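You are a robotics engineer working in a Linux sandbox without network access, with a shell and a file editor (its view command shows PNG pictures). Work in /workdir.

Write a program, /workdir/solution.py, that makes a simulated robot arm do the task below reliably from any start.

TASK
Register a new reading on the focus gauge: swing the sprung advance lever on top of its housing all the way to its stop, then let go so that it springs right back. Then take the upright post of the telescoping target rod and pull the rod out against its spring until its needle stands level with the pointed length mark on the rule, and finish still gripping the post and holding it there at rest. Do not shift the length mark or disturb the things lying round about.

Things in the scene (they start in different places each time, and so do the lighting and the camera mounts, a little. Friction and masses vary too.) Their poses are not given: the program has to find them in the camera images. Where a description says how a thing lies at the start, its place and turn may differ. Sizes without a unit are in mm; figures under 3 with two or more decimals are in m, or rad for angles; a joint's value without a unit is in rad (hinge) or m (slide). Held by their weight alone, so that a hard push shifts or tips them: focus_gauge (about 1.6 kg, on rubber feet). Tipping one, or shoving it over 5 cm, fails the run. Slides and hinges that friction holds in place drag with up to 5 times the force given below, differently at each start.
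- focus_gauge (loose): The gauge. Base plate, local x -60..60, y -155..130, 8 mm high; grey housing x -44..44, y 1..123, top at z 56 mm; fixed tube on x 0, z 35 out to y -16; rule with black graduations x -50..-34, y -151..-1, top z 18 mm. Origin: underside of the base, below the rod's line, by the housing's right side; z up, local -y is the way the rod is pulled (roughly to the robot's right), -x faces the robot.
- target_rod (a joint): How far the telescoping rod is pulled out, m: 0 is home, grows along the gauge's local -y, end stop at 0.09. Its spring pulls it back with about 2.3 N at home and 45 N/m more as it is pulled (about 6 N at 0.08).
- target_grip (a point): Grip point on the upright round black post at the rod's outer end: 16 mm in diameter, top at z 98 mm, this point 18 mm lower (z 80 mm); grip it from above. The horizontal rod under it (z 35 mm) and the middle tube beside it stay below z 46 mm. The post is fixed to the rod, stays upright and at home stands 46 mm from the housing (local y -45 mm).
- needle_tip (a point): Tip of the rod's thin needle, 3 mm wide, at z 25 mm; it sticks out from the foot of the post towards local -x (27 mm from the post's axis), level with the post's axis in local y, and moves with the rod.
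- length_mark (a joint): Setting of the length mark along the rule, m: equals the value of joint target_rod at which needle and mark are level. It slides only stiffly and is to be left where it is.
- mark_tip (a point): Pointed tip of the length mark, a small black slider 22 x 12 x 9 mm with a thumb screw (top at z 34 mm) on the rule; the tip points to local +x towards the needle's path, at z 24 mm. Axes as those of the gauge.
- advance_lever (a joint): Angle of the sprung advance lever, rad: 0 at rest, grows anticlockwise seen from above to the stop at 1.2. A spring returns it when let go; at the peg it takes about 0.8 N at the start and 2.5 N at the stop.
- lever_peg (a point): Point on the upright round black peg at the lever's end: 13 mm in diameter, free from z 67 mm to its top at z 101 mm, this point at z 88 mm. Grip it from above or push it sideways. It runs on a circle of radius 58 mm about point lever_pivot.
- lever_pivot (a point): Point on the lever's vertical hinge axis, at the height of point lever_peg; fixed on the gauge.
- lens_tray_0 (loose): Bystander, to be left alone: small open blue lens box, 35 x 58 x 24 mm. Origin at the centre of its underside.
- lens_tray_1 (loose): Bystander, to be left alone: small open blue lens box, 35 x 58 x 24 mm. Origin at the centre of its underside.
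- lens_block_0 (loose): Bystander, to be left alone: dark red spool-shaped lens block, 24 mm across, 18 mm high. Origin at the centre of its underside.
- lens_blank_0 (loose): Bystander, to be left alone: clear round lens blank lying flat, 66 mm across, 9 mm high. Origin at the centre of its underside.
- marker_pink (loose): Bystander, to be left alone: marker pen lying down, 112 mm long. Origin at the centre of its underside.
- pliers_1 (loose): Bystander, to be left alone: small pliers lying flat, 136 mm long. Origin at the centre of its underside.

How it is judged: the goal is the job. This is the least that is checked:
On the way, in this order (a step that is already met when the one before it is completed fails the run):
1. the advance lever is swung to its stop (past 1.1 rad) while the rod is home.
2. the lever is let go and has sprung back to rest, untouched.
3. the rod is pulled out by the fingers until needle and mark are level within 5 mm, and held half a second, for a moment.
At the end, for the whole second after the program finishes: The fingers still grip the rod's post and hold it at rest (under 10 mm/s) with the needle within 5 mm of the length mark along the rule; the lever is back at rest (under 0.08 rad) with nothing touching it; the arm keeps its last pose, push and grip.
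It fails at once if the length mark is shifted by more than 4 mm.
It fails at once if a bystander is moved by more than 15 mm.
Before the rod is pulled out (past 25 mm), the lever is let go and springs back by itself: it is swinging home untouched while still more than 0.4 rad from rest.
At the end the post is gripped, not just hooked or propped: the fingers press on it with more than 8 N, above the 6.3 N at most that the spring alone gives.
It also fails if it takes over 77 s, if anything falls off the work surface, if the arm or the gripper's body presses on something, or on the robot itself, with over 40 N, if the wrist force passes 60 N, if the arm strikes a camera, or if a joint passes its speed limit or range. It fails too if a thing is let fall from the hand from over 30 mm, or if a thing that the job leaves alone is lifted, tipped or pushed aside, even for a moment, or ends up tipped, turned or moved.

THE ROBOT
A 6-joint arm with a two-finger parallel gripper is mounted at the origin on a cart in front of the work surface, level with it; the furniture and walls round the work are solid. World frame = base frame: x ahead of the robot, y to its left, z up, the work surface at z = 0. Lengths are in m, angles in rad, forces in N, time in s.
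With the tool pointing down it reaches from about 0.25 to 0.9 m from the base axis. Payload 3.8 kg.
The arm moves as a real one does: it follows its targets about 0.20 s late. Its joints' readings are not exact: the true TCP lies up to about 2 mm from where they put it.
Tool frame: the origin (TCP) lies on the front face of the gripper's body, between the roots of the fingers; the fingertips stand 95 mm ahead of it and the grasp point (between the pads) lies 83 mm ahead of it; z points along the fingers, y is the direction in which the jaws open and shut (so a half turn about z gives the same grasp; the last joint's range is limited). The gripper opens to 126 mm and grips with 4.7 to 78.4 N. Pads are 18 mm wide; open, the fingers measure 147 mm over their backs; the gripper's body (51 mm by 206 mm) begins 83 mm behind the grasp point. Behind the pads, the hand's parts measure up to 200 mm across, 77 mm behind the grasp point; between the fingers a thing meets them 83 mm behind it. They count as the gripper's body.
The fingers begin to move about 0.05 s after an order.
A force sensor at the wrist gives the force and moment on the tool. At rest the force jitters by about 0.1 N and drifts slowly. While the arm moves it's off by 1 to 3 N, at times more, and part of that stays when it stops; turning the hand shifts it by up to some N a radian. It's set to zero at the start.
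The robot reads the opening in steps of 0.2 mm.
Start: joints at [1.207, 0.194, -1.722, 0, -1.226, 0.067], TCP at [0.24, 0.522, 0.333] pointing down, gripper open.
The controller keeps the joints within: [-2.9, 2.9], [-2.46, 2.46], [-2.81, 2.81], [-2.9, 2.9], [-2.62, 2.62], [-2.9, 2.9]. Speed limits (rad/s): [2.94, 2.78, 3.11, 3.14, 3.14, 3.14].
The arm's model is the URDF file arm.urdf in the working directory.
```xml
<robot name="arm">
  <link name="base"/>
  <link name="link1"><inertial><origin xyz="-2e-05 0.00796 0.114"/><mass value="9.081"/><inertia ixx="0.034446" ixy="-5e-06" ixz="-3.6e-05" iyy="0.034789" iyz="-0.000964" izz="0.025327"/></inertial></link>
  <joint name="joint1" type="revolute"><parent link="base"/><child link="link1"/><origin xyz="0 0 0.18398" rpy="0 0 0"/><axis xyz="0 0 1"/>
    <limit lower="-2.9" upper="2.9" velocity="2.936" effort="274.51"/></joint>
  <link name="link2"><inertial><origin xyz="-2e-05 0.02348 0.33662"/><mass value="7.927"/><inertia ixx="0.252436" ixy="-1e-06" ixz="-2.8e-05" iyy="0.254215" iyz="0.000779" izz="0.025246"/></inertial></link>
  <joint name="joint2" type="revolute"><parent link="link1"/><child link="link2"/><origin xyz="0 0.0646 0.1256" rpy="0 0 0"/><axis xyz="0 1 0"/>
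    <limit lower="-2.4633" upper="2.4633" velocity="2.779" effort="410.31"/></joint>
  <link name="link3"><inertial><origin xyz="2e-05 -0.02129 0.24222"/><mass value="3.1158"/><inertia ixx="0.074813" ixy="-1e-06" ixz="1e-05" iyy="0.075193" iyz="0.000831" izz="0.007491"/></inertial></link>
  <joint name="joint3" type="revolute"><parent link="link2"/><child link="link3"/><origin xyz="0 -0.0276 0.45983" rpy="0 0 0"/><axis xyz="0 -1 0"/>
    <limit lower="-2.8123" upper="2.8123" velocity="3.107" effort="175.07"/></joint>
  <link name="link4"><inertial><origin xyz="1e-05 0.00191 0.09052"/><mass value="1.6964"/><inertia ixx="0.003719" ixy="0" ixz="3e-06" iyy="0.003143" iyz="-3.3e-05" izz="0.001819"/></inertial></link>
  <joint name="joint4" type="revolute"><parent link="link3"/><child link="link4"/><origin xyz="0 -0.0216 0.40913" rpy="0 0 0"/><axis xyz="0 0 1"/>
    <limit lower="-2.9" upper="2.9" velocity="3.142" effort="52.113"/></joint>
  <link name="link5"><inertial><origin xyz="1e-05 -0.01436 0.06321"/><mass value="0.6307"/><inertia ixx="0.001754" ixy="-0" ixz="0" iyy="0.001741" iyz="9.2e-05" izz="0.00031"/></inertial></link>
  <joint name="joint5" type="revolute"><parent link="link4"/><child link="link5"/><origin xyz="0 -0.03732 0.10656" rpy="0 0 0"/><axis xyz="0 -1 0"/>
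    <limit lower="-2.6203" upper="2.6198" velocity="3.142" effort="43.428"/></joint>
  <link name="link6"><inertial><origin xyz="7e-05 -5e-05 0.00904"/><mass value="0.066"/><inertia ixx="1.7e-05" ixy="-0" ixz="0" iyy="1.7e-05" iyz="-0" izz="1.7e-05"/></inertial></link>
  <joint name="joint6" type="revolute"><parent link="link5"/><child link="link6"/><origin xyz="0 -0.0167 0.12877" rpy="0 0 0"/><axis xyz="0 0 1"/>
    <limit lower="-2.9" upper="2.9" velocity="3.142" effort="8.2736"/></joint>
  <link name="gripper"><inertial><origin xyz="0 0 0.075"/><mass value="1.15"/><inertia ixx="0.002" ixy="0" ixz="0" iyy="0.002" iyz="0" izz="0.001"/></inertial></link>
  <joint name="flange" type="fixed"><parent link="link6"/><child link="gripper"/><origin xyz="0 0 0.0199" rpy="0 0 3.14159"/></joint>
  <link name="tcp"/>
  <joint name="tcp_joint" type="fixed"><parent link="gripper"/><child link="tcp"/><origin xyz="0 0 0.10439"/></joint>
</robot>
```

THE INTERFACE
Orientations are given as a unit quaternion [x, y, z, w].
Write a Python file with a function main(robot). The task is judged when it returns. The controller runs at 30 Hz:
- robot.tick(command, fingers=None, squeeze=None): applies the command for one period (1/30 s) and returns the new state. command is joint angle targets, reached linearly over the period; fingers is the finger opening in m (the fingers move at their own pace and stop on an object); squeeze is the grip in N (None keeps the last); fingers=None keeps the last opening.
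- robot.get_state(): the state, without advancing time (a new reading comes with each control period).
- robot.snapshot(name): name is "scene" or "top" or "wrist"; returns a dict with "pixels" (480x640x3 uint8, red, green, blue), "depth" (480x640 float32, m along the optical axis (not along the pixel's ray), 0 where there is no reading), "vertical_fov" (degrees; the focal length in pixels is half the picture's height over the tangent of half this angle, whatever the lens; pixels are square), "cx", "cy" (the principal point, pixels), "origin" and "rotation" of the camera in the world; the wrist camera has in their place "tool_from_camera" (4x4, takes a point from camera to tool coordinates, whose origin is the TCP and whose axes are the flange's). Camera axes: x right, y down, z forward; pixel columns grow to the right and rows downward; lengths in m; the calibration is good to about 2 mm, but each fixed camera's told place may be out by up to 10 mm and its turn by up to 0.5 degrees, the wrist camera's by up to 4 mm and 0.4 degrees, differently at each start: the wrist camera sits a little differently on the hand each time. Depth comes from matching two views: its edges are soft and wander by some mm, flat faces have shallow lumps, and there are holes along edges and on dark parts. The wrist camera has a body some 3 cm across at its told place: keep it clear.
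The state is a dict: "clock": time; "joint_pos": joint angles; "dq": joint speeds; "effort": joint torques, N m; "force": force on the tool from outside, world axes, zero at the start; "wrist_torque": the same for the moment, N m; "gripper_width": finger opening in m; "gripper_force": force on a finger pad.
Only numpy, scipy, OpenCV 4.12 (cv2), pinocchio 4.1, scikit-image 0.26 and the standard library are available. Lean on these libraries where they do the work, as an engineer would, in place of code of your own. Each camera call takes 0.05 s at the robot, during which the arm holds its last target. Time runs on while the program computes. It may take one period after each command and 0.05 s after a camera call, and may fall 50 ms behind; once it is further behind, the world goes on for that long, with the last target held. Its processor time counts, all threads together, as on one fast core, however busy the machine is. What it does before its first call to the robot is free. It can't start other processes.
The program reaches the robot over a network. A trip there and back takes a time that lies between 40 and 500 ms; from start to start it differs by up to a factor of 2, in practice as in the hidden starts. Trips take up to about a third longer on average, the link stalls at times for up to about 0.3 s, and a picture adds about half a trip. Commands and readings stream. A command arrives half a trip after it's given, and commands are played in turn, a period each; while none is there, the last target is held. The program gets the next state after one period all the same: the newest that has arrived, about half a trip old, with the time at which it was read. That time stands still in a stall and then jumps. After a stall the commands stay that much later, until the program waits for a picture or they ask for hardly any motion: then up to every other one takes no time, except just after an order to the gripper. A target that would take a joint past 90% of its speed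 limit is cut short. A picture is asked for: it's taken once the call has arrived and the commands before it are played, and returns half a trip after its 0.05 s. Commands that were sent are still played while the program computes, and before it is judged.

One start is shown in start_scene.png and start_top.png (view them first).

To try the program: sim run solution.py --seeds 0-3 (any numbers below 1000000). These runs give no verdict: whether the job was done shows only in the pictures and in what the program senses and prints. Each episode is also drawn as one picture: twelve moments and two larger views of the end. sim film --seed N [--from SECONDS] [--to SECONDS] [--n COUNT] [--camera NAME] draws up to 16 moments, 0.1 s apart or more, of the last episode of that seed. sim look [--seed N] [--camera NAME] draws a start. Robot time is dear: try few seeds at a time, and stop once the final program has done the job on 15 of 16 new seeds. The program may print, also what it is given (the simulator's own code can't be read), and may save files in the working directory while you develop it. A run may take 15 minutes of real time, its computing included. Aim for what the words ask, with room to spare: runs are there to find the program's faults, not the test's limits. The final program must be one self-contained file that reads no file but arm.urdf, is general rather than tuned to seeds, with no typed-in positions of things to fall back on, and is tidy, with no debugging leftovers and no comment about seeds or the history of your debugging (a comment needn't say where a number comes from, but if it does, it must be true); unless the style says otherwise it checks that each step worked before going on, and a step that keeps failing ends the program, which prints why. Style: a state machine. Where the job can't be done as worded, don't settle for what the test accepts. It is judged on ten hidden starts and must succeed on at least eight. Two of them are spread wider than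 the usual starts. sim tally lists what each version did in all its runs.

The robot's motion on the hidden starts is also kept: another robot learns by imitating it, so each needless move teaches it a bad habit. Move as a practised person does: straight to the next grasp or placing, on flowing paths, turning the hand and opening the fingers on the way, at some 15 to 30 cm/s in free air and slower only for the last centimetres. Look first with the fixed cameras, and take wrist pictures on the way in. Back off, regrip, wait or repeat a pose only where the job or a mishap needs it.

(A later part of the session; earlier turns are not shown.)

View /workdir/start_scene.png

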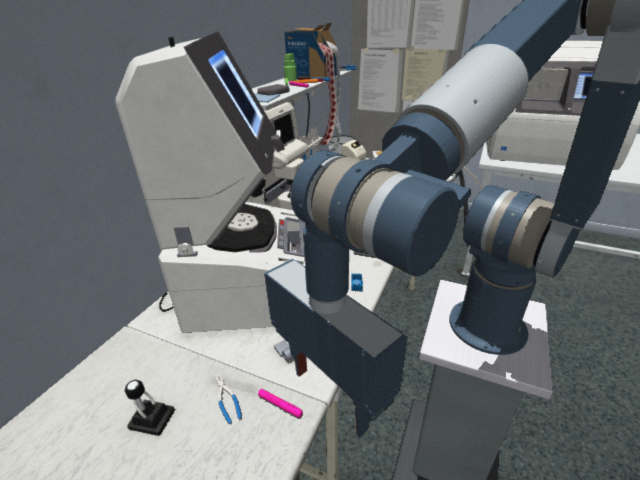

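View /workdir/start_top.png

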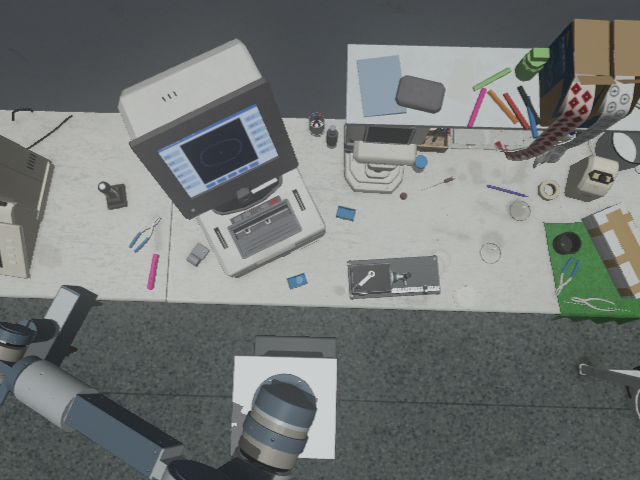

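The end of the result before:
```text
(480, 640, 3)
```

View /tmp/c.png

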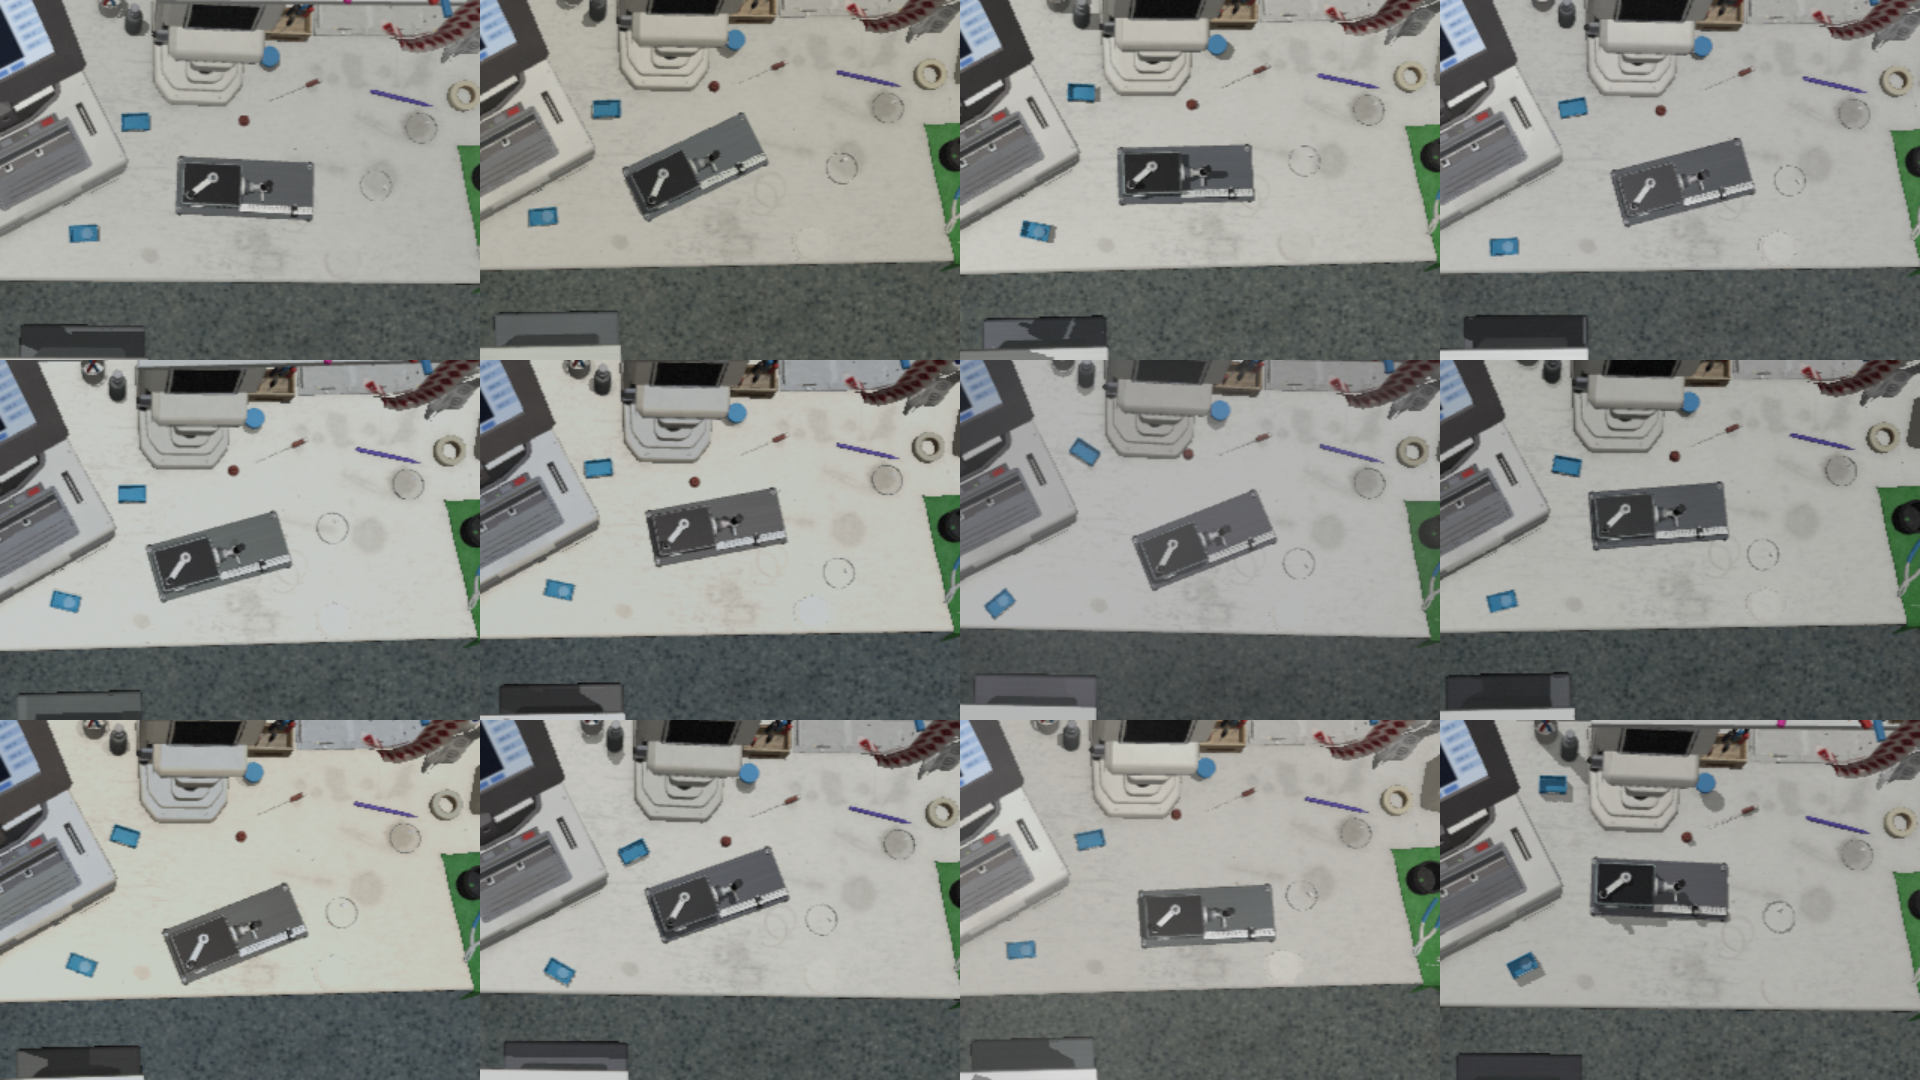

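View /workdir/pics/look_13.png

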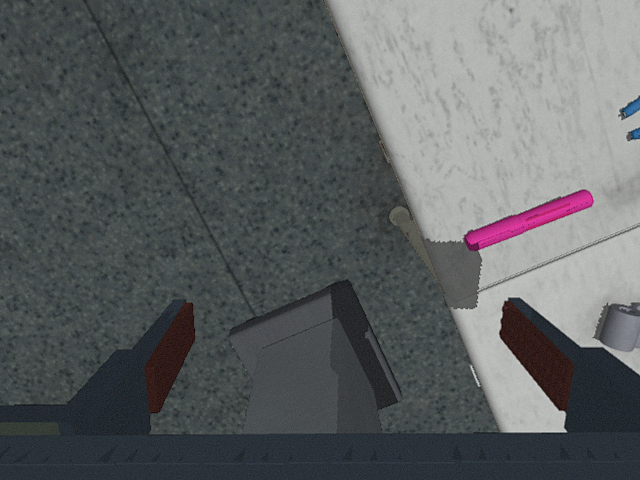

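```bash
cd /workdir; cat > dev/u.py <<'E'
import numpy as np,cv2,pickle,glob
from scipy.spatial.transform import Rotation as Ro
import pinocchio as pin
M=pin.buildModelFromUrdf('/workdir/arm.urdf');D=M.createData();F=M.getFrameId('tcp')
def fk(q):
    pin.framesForwardKinematics(M,D,np.array(q));return D.oMf[F].homogeneous.copy()
def camT(s,q=None):
    if 'origin' in s:
        T=np.eye(4);T[:3,:3]=Ro.from_quat(s['rotation']).as_matrix();T[:3,3]=s['origin'];return T
    return fk(q)@s['tool_from_camera']
def cloud(s,T):
    f=240/np.tan(np.radians(s['vertical_fov'])/2);v,u=np.mgrid[:480,:640];d=s['depth']
    P=np.stack([(u-s['cx'])/f*d,(v-s['cy'])/f*d,d],-1)
    return P@T[:3,:3].T+T[:3,3]
E
cat > dev/a.py <<'E'
from u import *
d=pickle.load(open(sorted(glob.glob('../data/p_*'))[0],'rb'))
print(fk(d['state']['joint_pos']).round(3))
P=np.vstack([cloud(d[n],camT(d[n]))[d[n]['depth']>0] for n in('top','scene')])
H=np.full((220,360),-.1);i=((1.0-P[:,0])/.005).astype(int);j=((.9-P[:,1])/.005).astype(int)
k=(i>=0)&(i<220)&(j>=0)&(j<360);np.maximum.at(H,(i[k],j[k]),P[k,2])
im=cv2.resize(cv2.applyColorMap(np.clip((H+.1)/.8*255,0,255).astype('u1'),cv2.COLORMAP_TURBO),None,fx=4,fy=4,interpolation=0)
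for x in np.arange(0,1,.1):
  for y in np.arange(-.8,.9,.1):
    a,b=int(round((1-x)/.005)),int(round((.9-y)/.005));cv2.putText(im,'%d'%(H[a-3:a+3,b-3:b+3].max()*1000),(b*4-10,a*4),0,.4,(255,255,255));
  cv2.putText(im,'x%.1f'%x,(0,a*4),0,.5,(255,255,255))
for y in np.arange(-.8,.9,.1): cv2.putText(im,'y%.1f'%y,(int((.9-y)/.005*4)-15,20),0,.5,(255,255,255))
cv2.imwrite('/tmp/c.png',im)
Z=cloud(d['top'],camT(d['top']))[...,2][190:300,330:480]
im=cv2.applyColorMap(np.clip((Z+.02)/.13*255,0,255).astype('u1'),cv2.COLORMAP_TURBO)
cv2.imwrite('/tmp/d.png',cv2.resize(np.hstack([im,d['top']['pixels'][190:300,330:480,::-1]]),None,fx=5,fy=5,interpolation=0))
E
cd dev; python3 a.py
```

View /tmp/c.png

View /tmp/d.png

```text
[[ 0.418  0.909 -0.001  0.24 ]
 [ 0.909 -0.418 -0.002  0.522]
 [-0.002  0.    -1.     0.332]
 [ 0.     0.     0.     1.   ]]
```

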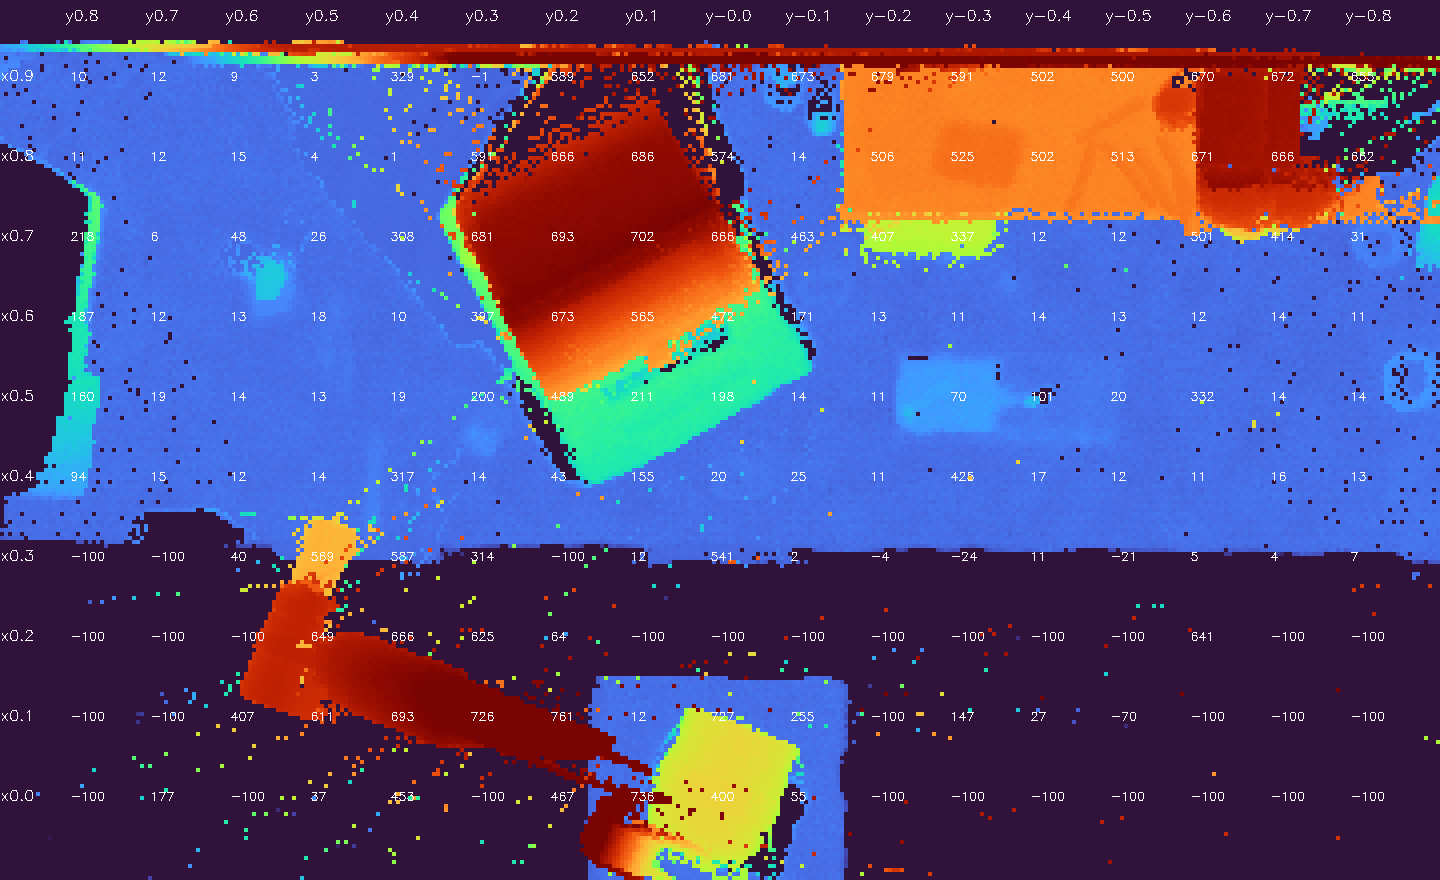

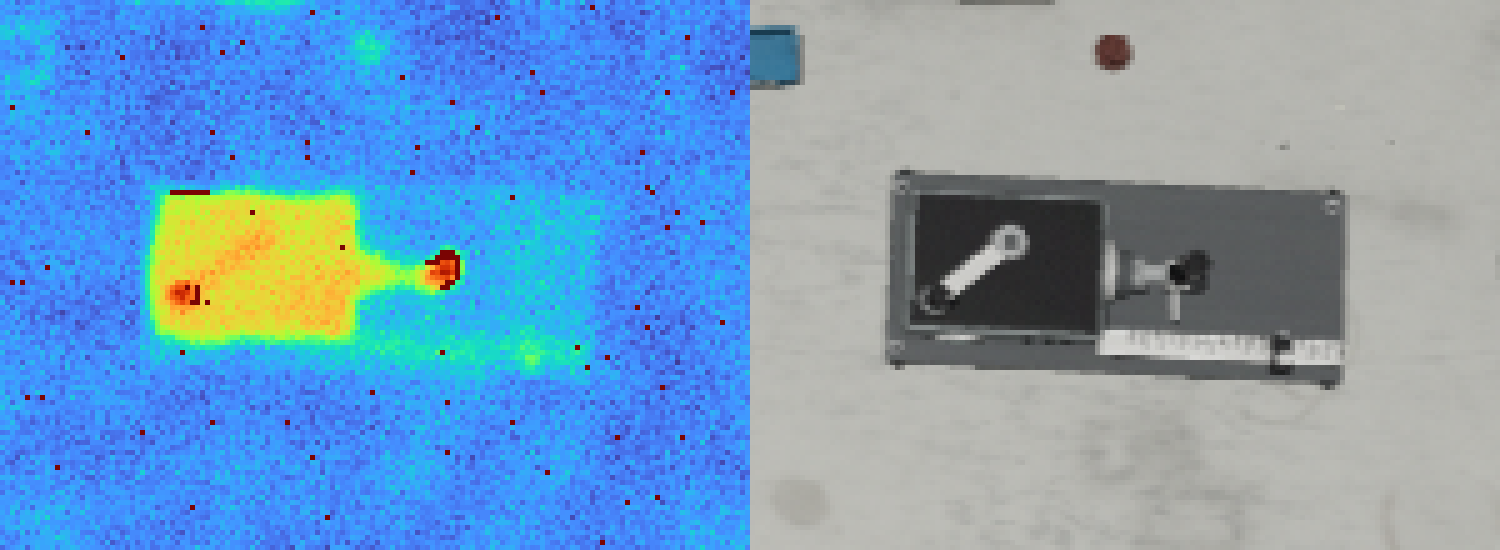

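```bash
cd /workdir; cat > dev/probe2.py <<'E'
import pickle,time,numpy as np,cv2
import pinocchio as pin
from scipy.spatial.transform import Rotation as Ro
M=pin.buildModelFromUrdf('arm.urdf');D=M.createData();F=M.getFrameId('tcp')
def fk(q):
    pin.framesForwardKinematics(M,D,np.array(q));return D.oMf[F].homogeneous.copy()
def ik(p,q):
    c,s=np.cos(p[3]),np.sin(p[3]);T=pin.SE3(np.array([[c,s,0],[s,-c,0],[0,0,-1.]]),np.array(p[:3]))
    q=q.copy()
    for _ in range(10):
        J=pin.computeFrameJacobian(M,D,q,F);pin.framesForwardKinematics(M,D,q)
        e=pin.log6(D.oMf[F].actInv(T)).vector
        if np.abs(e).max()<1e-6:break
        q+=np.linalg.solve(J,e)
    return q
def main(robot):
    s=robot.get_state();q=s['joint_pos'].copy()
    out={'w0':robot.snapshot('wrist'),'q0':q.copy()}
    t=robot.snapshot('top');out['top']=t
    f=240/np.tan(np.radians(t['vertical_fov'])/2);v,u=np.mgrid[:480,:640];d=t['depth']
    P=np.stack([(u-t['cx'])/f*d,(v-t['cy'])/f*d,d],-1)@Ro.from_quat(t['rotation']).as_matrix().T+t['origin']
    g=t['pixels'].mean(2)
    m=((P[...,2]>.04)&(P[...,2]<.075)&(P[...,0]<.7)&(abs(P[...,1])<.6)).astype('u1')
    m=cv2.morphologyEx(cv2.morphologyEx(m,cv2.MORPH_CLOSE,np.ones((3,3))),cv2.MORPH_OPEN,np.ones((9,9)))
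    n,L,st,ce=cv2.connectedComponentsWithStats(m);k=1+np.argmax(st[1:,4]);h=P[(L==k)&(d>0)].mean(0)
    dm=((g<135)&(P[...,2]>-.02)&(P[...,2]<.11)).astype('u1');n,L2=cv2.connectedComponents(cv2.morphologyEx(dm,cv2.MORPH_CLOSE,np.ones((3,3))))
    Q=P[(L2==np.bincount(L2[L==k]).argmax())&(d>0)&(dm>0)][:,:2];c,wh,a=cv2.minAreaRect(Q.astype('f4'))
    a=np.radians(a)+(0 if wh[0]>wh[1] else np.pi/2);ey=np.array([np.cos(a),np.sin(a)]);ey*=np.sign(ey@(h[:2]-c))
    yaw=np.arctan2(ey[1],ey[0])-np.pi/2;o=h[:2]-.062*ey;print(o,yaw,wh)
    out['g']=(o,yaw);R=np.array([[np.cos(yaw),-np.sin(yaw)],[np.sin(yaw),np.cos(yaw)]])
    def W(x,y,z,a):return np.r_[o+R@[x,y],z+.083,yaw+np.radians(a)]
    T=fk(q);cur=np.r_[T[:3,3],np.arctan2(T[1,0],T[0,0])];log=[]
    def go(pts,dur,fing=None):
        nonlocal q,cur
        pts=np.array([cur]+pts);n=int(dur*30)
        for i in range(1,n+16):
            x=min(i/n,1);x=x**3*(10-15*x+6*x*x);b=pts
            while len(b)>1:b=b[:-1]*(1-x)+b[1:]*x
            q=ik(b[0],q);s=robot.tick(q,fing);log.append((b[0],q,s))
        cur=pts[-1]
    out['views']=[]
    def snap():
        w=robot.snapshot('wrist');out['views'].append((w,robot.get_state()))
    V=W(-.03,.03,.21,-135)
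    go([np.r_[.26,.1,.37,(cur[3]+V[3])/2],np.r_[.33,-.15,.36,V[3]+.4],V],5,.06);snap()
    out['scene']=robot.snapshot('scene')
    go([W(-.02,.08,.16,-145)],1.2);snap()
    go([W(-.043,.048,.135,-76)],1.5);snap()
    go([W(0,-.045,.135,-90)],1.2);snap()
    go([W(0,-.1,.2,-20)],1.8);snap()
    out['log']=log
    pickle.dump(out,open('data/v_%d.pkl'%(time.time()*1000),'wb'))
E
sim run dev/probe2.py --seeds 1-2; cd dev; python3 -c "
from u import *
for k,f in enumerate(sorted(glob.glob('../data/v_*'))):
    d=pickle.load(open(f,'rb'));I=[w['pixels'] for w,s in d['views']]+[d['scene']['pixels']]
    cv2.imwrite('/tmp/v%d.png'%k,np.vstack([np.hstack(I[:3]),np.hstack(I[3:])])[...,::-1])"
```

View /tmp/v0.png

View /tmp/v1.png

```text
seed 1: ran (16.38 s)
  peaks (forces smoothed over 0.04 s; joint_speed as a share of its limit): {'wrist_N': 0.87, 'joint_speed': 0.48}
  printed:
    [ 0.50238017 -0.29598518] 0.42716314923398047 (0.12467637658119202, 0.2921634912490845)
seed 2: ran (15.89 s)
  peaks (forces smoothed over 0.04 s; joint_speed as a share of its limit): {'wrist_N': 0.88, 'joint_speed': 0.48}
  printed:
    [ 0.5123889  -0.32291016] -0.005462143395752461 (0.28704214096069336, 0.12253013253211975)
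seed 1 drawn, picture: /workdir/pics/film_4_1.png
seed 2 drawn, picture: /workdir/pics/film_4_2.png
2 run
```

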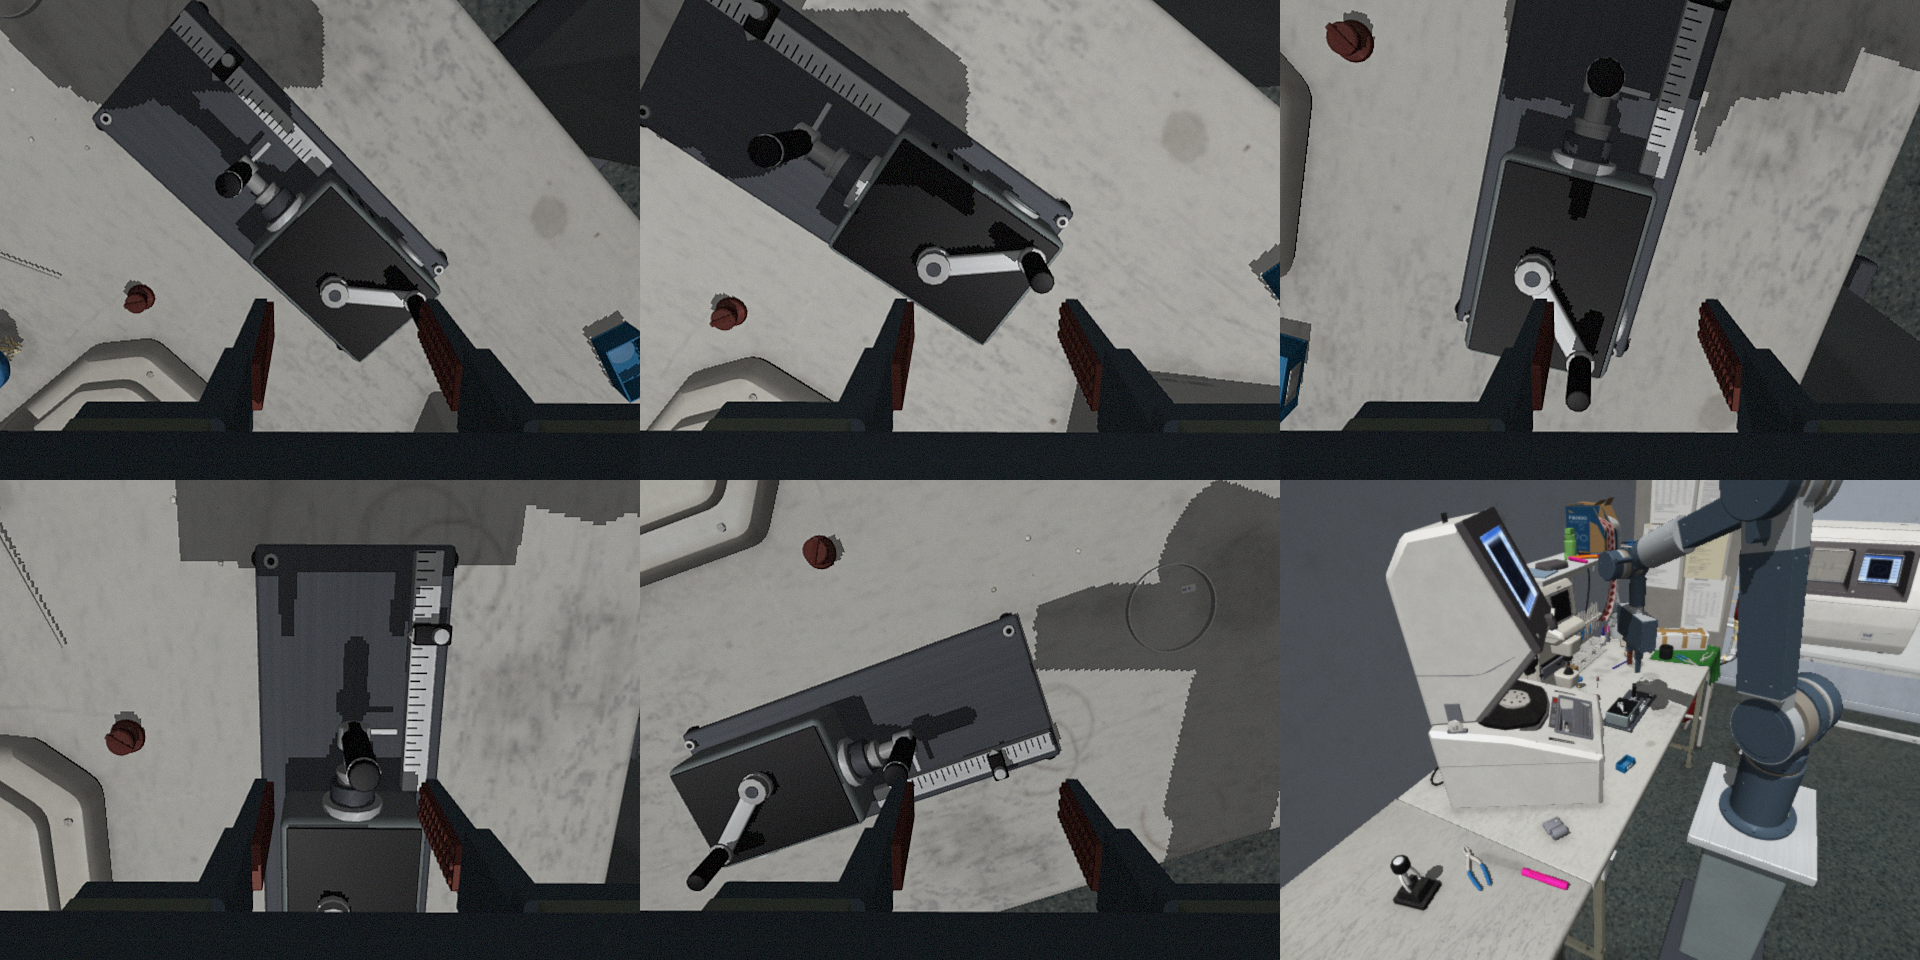

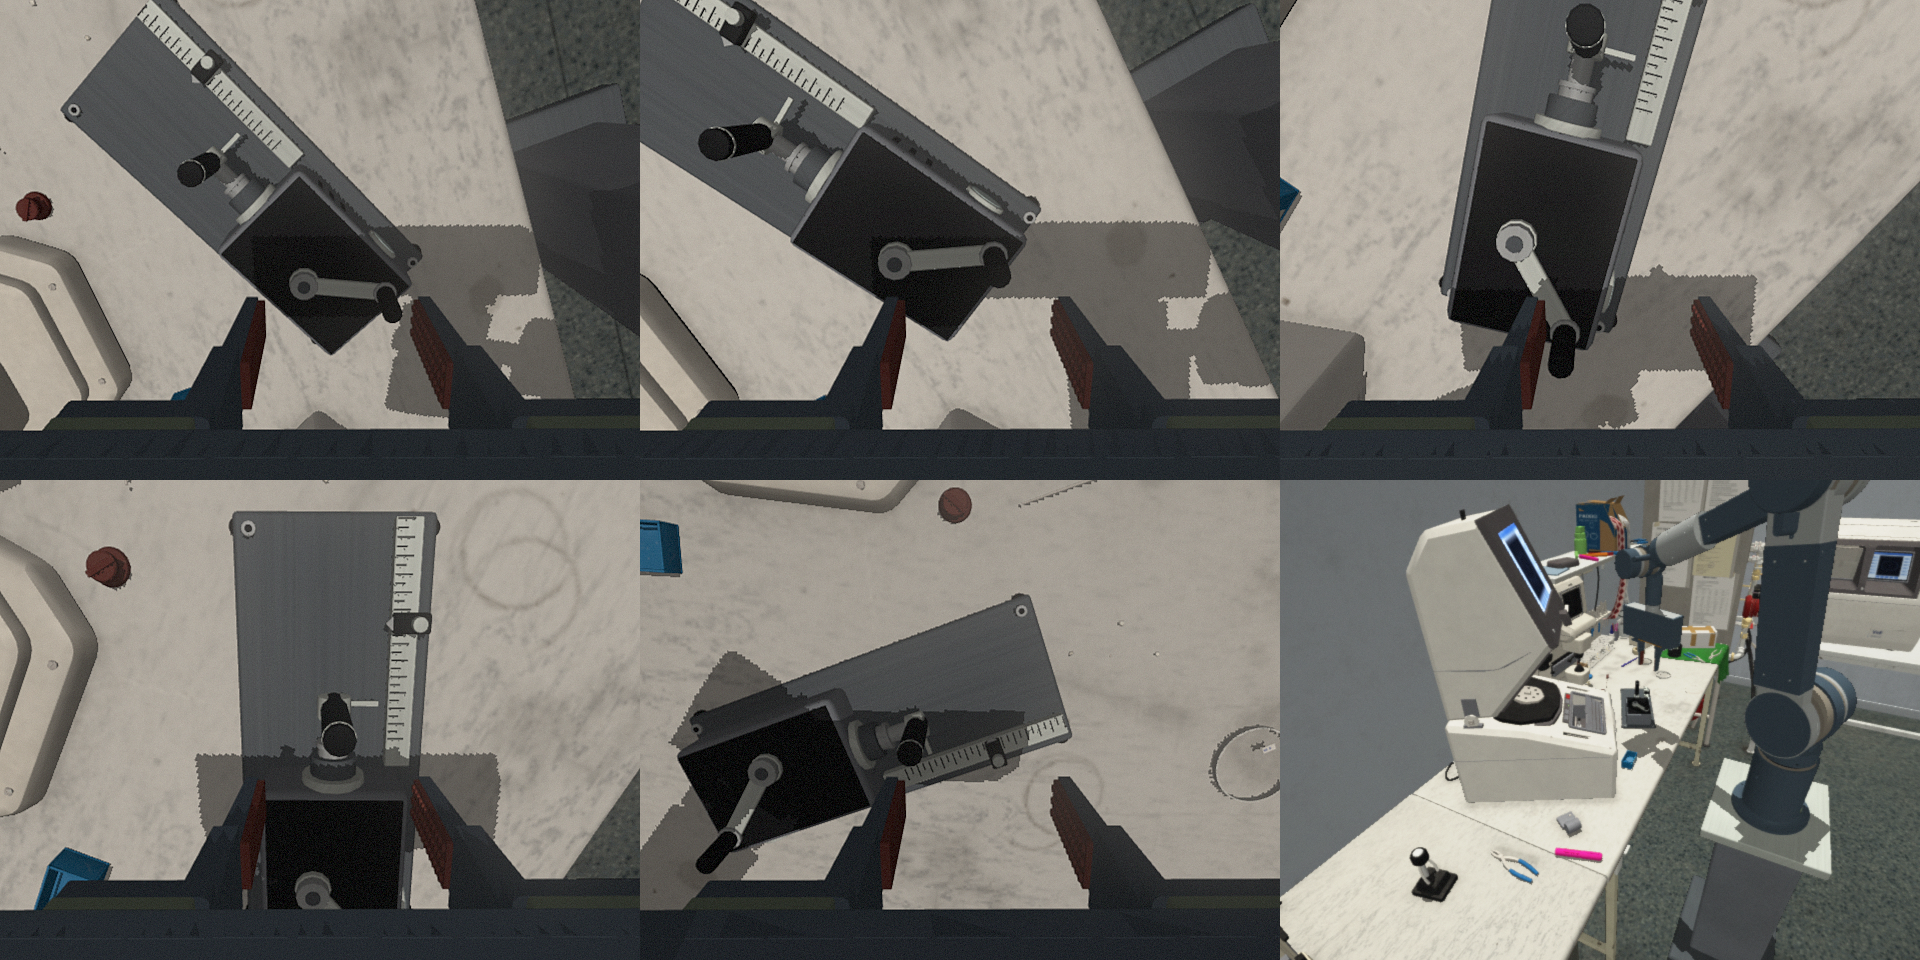

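```bash
cd /workdir/dev; cat > b.py <<'E'
from u import *
rows=[];rows2=[]
for k,f in enumerate(sorted(glob.glob('../data/v_*'))):
    d=pickle.load(open(f,'rb'));w,s=d['views'][0]
    print(s['gripper_width'],s['dq'].round(4))
    Z=cloud(w,camT(w,s['joint_pos']))[...,2]
    im=cv2.applyColorMap(np.clip((Z+.01)/.12*255,0,255).astype('u1'),cv2.COLORMAP_TURBO);im[w['depth']==0]=0
    w0=d['w0'];Z=cloud(w0,w0['tool_from_camera'])[...,2]
    im2=cv2.applyColorMap(np.clip((Z+.01)/.12*255,0,255).astype('u1'),cv2.COLORMAP_TURBO);im2[w0['depth']==0]=0
    rows.append(np.hstack([im,im2,w0['pixels'][...,::-1]]))
    rows2.append(cv2.resize(((w['pixels'][270:450,170:550,::-1]/255.)**.55*255).astype('u1'),None,fx=4,fy=4,interpolation=0))
    L=d['log'];t=np.array([l[2]['clock'] for l in L]);
    if k==0:
      for i in range(0,170,6): print(i,round(t[i],2),L[i][0].round(3),(fk(L[i][2]['joint_pos'])[:3,3]-L[i][0][:3]).round(4),L[i][2]['force'].round(2),round(L[i][2]['gripper_width'],4))
cv2.imwrite('/tmp/c.png',np.vstack(rows));cv2.imwrite('/tmp/d.png',np.vstack(rows2))
E
python3 b.py
```

View /tmp/c.png

View /tmp/d.png

View /workdir/pics/film_4_1.png

```text
0.059987 [-0.0001  0.0017 -0.001  -0.0004 -0.0001  0.0006]
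0 0.33 [0.24  0.522 0.332 1.14 ] [ 0. -0. -0.] [ 0.15 -0.09 -0.11] 0.1262
6 0.52 [0.24  0.521 0.332 1.135] [-0.      0.0012 -0.0001] [-0.15 -0.14  0.06] 0.1122
12 0.72 [0.24  0.515 0.333 1.11 ] [-0.0003  0.0071 -0.0007] [-0.04  0.06  0.35] 0.0687
18 0.92 [0.241 0.501 0.334 1.053] [-0.0023  0.017  -0.0027] [-0.31  0.24  0.3 ] 0.0602
24 1.13 [0.242 0.478 0.336 0.955] [-0.0024  0.0285 -0.0026] [ 0.08 -0.66  0.92] 0.06
30 1.32 [0.244 0.444 0.339 0.813] [-0.0028  0.0429 -0.0035] [-0.29 -0.83 -0.91] 0.06
36 1.53 [0.247 0.4   0.342 0.627] [-0.004   0.0558 -0.0042] [ 0.55  0.91 -2.18] 0.06
42 1.72 [0.252 0.348 0.346 0.401] [-0.0054  0.0712 -0.0047] [ 0.24 -1.   -1.22] 0.06
48 1.92 [0.258 0.289 0.349 0.141] [-0.0069  0.0827 -0.0044] [-2.52 -0.54  0.55] 0.06
54 2.12 [ 0.266  0.225  0.352 -0.142] [-0.0094  0.0901 -0.0036] [-0.72  0.82 -0.6 ] 0.06
60 2.33 [ 0.277  0.159  0.354 -0.439] [-0.0116  0.0915 -0.0021] [ 0.5   0.89 -1.06] 0.06
66 2.52 [ 0.29   0.093  0.354 -0.737] [-0.0149  0.0949 -0.0004] [-0.66 -1.15  1.1 ] 0.06
72 2.73 [ 0.306  0.03   0.353 -1.025] [-0.0173  0.0899  0.0017] [ 1.09  1.23 -2.6 ] 0.06
78 2.93 [ 0.324 -0.029  0.35  -1.294] [-0.0209  0.0849  0.0044] [-0.39  1.85  0.01] 0.06
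84 3.13 [ 0.344 -0.082  0.345 -1.535] [-0.0292  0.0775  0.0049] [ 0.09 -0.37  0.85] 0.06
90 3.32 [ 0.365 -0.13   0.339 -1.743] [-0.0322  0.0721  0.0079] [ 0.2  -1.52  0.06] 0.06
96 3.52 [ 0.386 -0.17   0.332 -1.916] [-0.0337  0.0631  0.01  ] [0.52 0.53 1.07] 0.06
102 3.72 [ 0.408 -0.204  0.324 -2.054] [-0.0338  0.0537  0.0114] [-1.31 -1.23  0.96] 0.06
108 3.92 [ 0.427 -0.232  0.316 -2.159] [-0.0324  0.0444  0.0119] [0.11 1.13 1.11] 0.06
114 4.13 [ 0.445 -0.253  0.309 -2.236] [-0.0288  0.0344  0.0112] [-1.13 -0.72  0.  ] 0.06
120 4.33 [ 0.459 -0.269  0.303 -2.29 ] [-0.025   0.0265  0.0101] [ 0.8   0.2  -0.48] 0.06
126 4.53 [ 0.47  -0.28   0.299 -2.325] [-0.018   0.0185  0.0082] [-1.57  0.12  0.59] 0.06
132 4.73 [ 0.477 -0.287  0.295 -2.347] [-0.0118  0.0118  0.005 ] [ 0.83 -0.34  1.1 ] 0.06
138 4.92 [ 0.481 -0.291  0.294 -2.357] [-0.0072  0.007   0.003 ] [-0.84 -0.35 -0.31] 0.06
144 5.12 [ 0.482 -0.293  0.293 -2.361] [-0.0033  0.0032  0.0014] [-0.12 -0.56 -0.32] 0.06
150 5.32 [ 0.483 -0.293  0.293 -2.362] [-0.0009  0.0009  0.0004] [-0.11  0.19 -0.06] 0.06
156 5.52 [ 0.483 -0.293  0.293 -2.362] [-0.0002  0.0002  0.0001] [-0.85  0.15  0.12] 0.06
162 5.72 [ 0.483 -0.293  0.293 -2.362] [-0.      0.0001  0.0001] [-0.42  0.21  0.33] 0.06
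168 6.28 [ 0.483 -0.292  0.292 -2.364] [-0.0001 -0.0006  0.0006] [-0.51  0.26  0.2 ] 0.06
0.059987 [-0.0003  0.0009  0.0009  0.0019 -0.0015 -0.    ]
```

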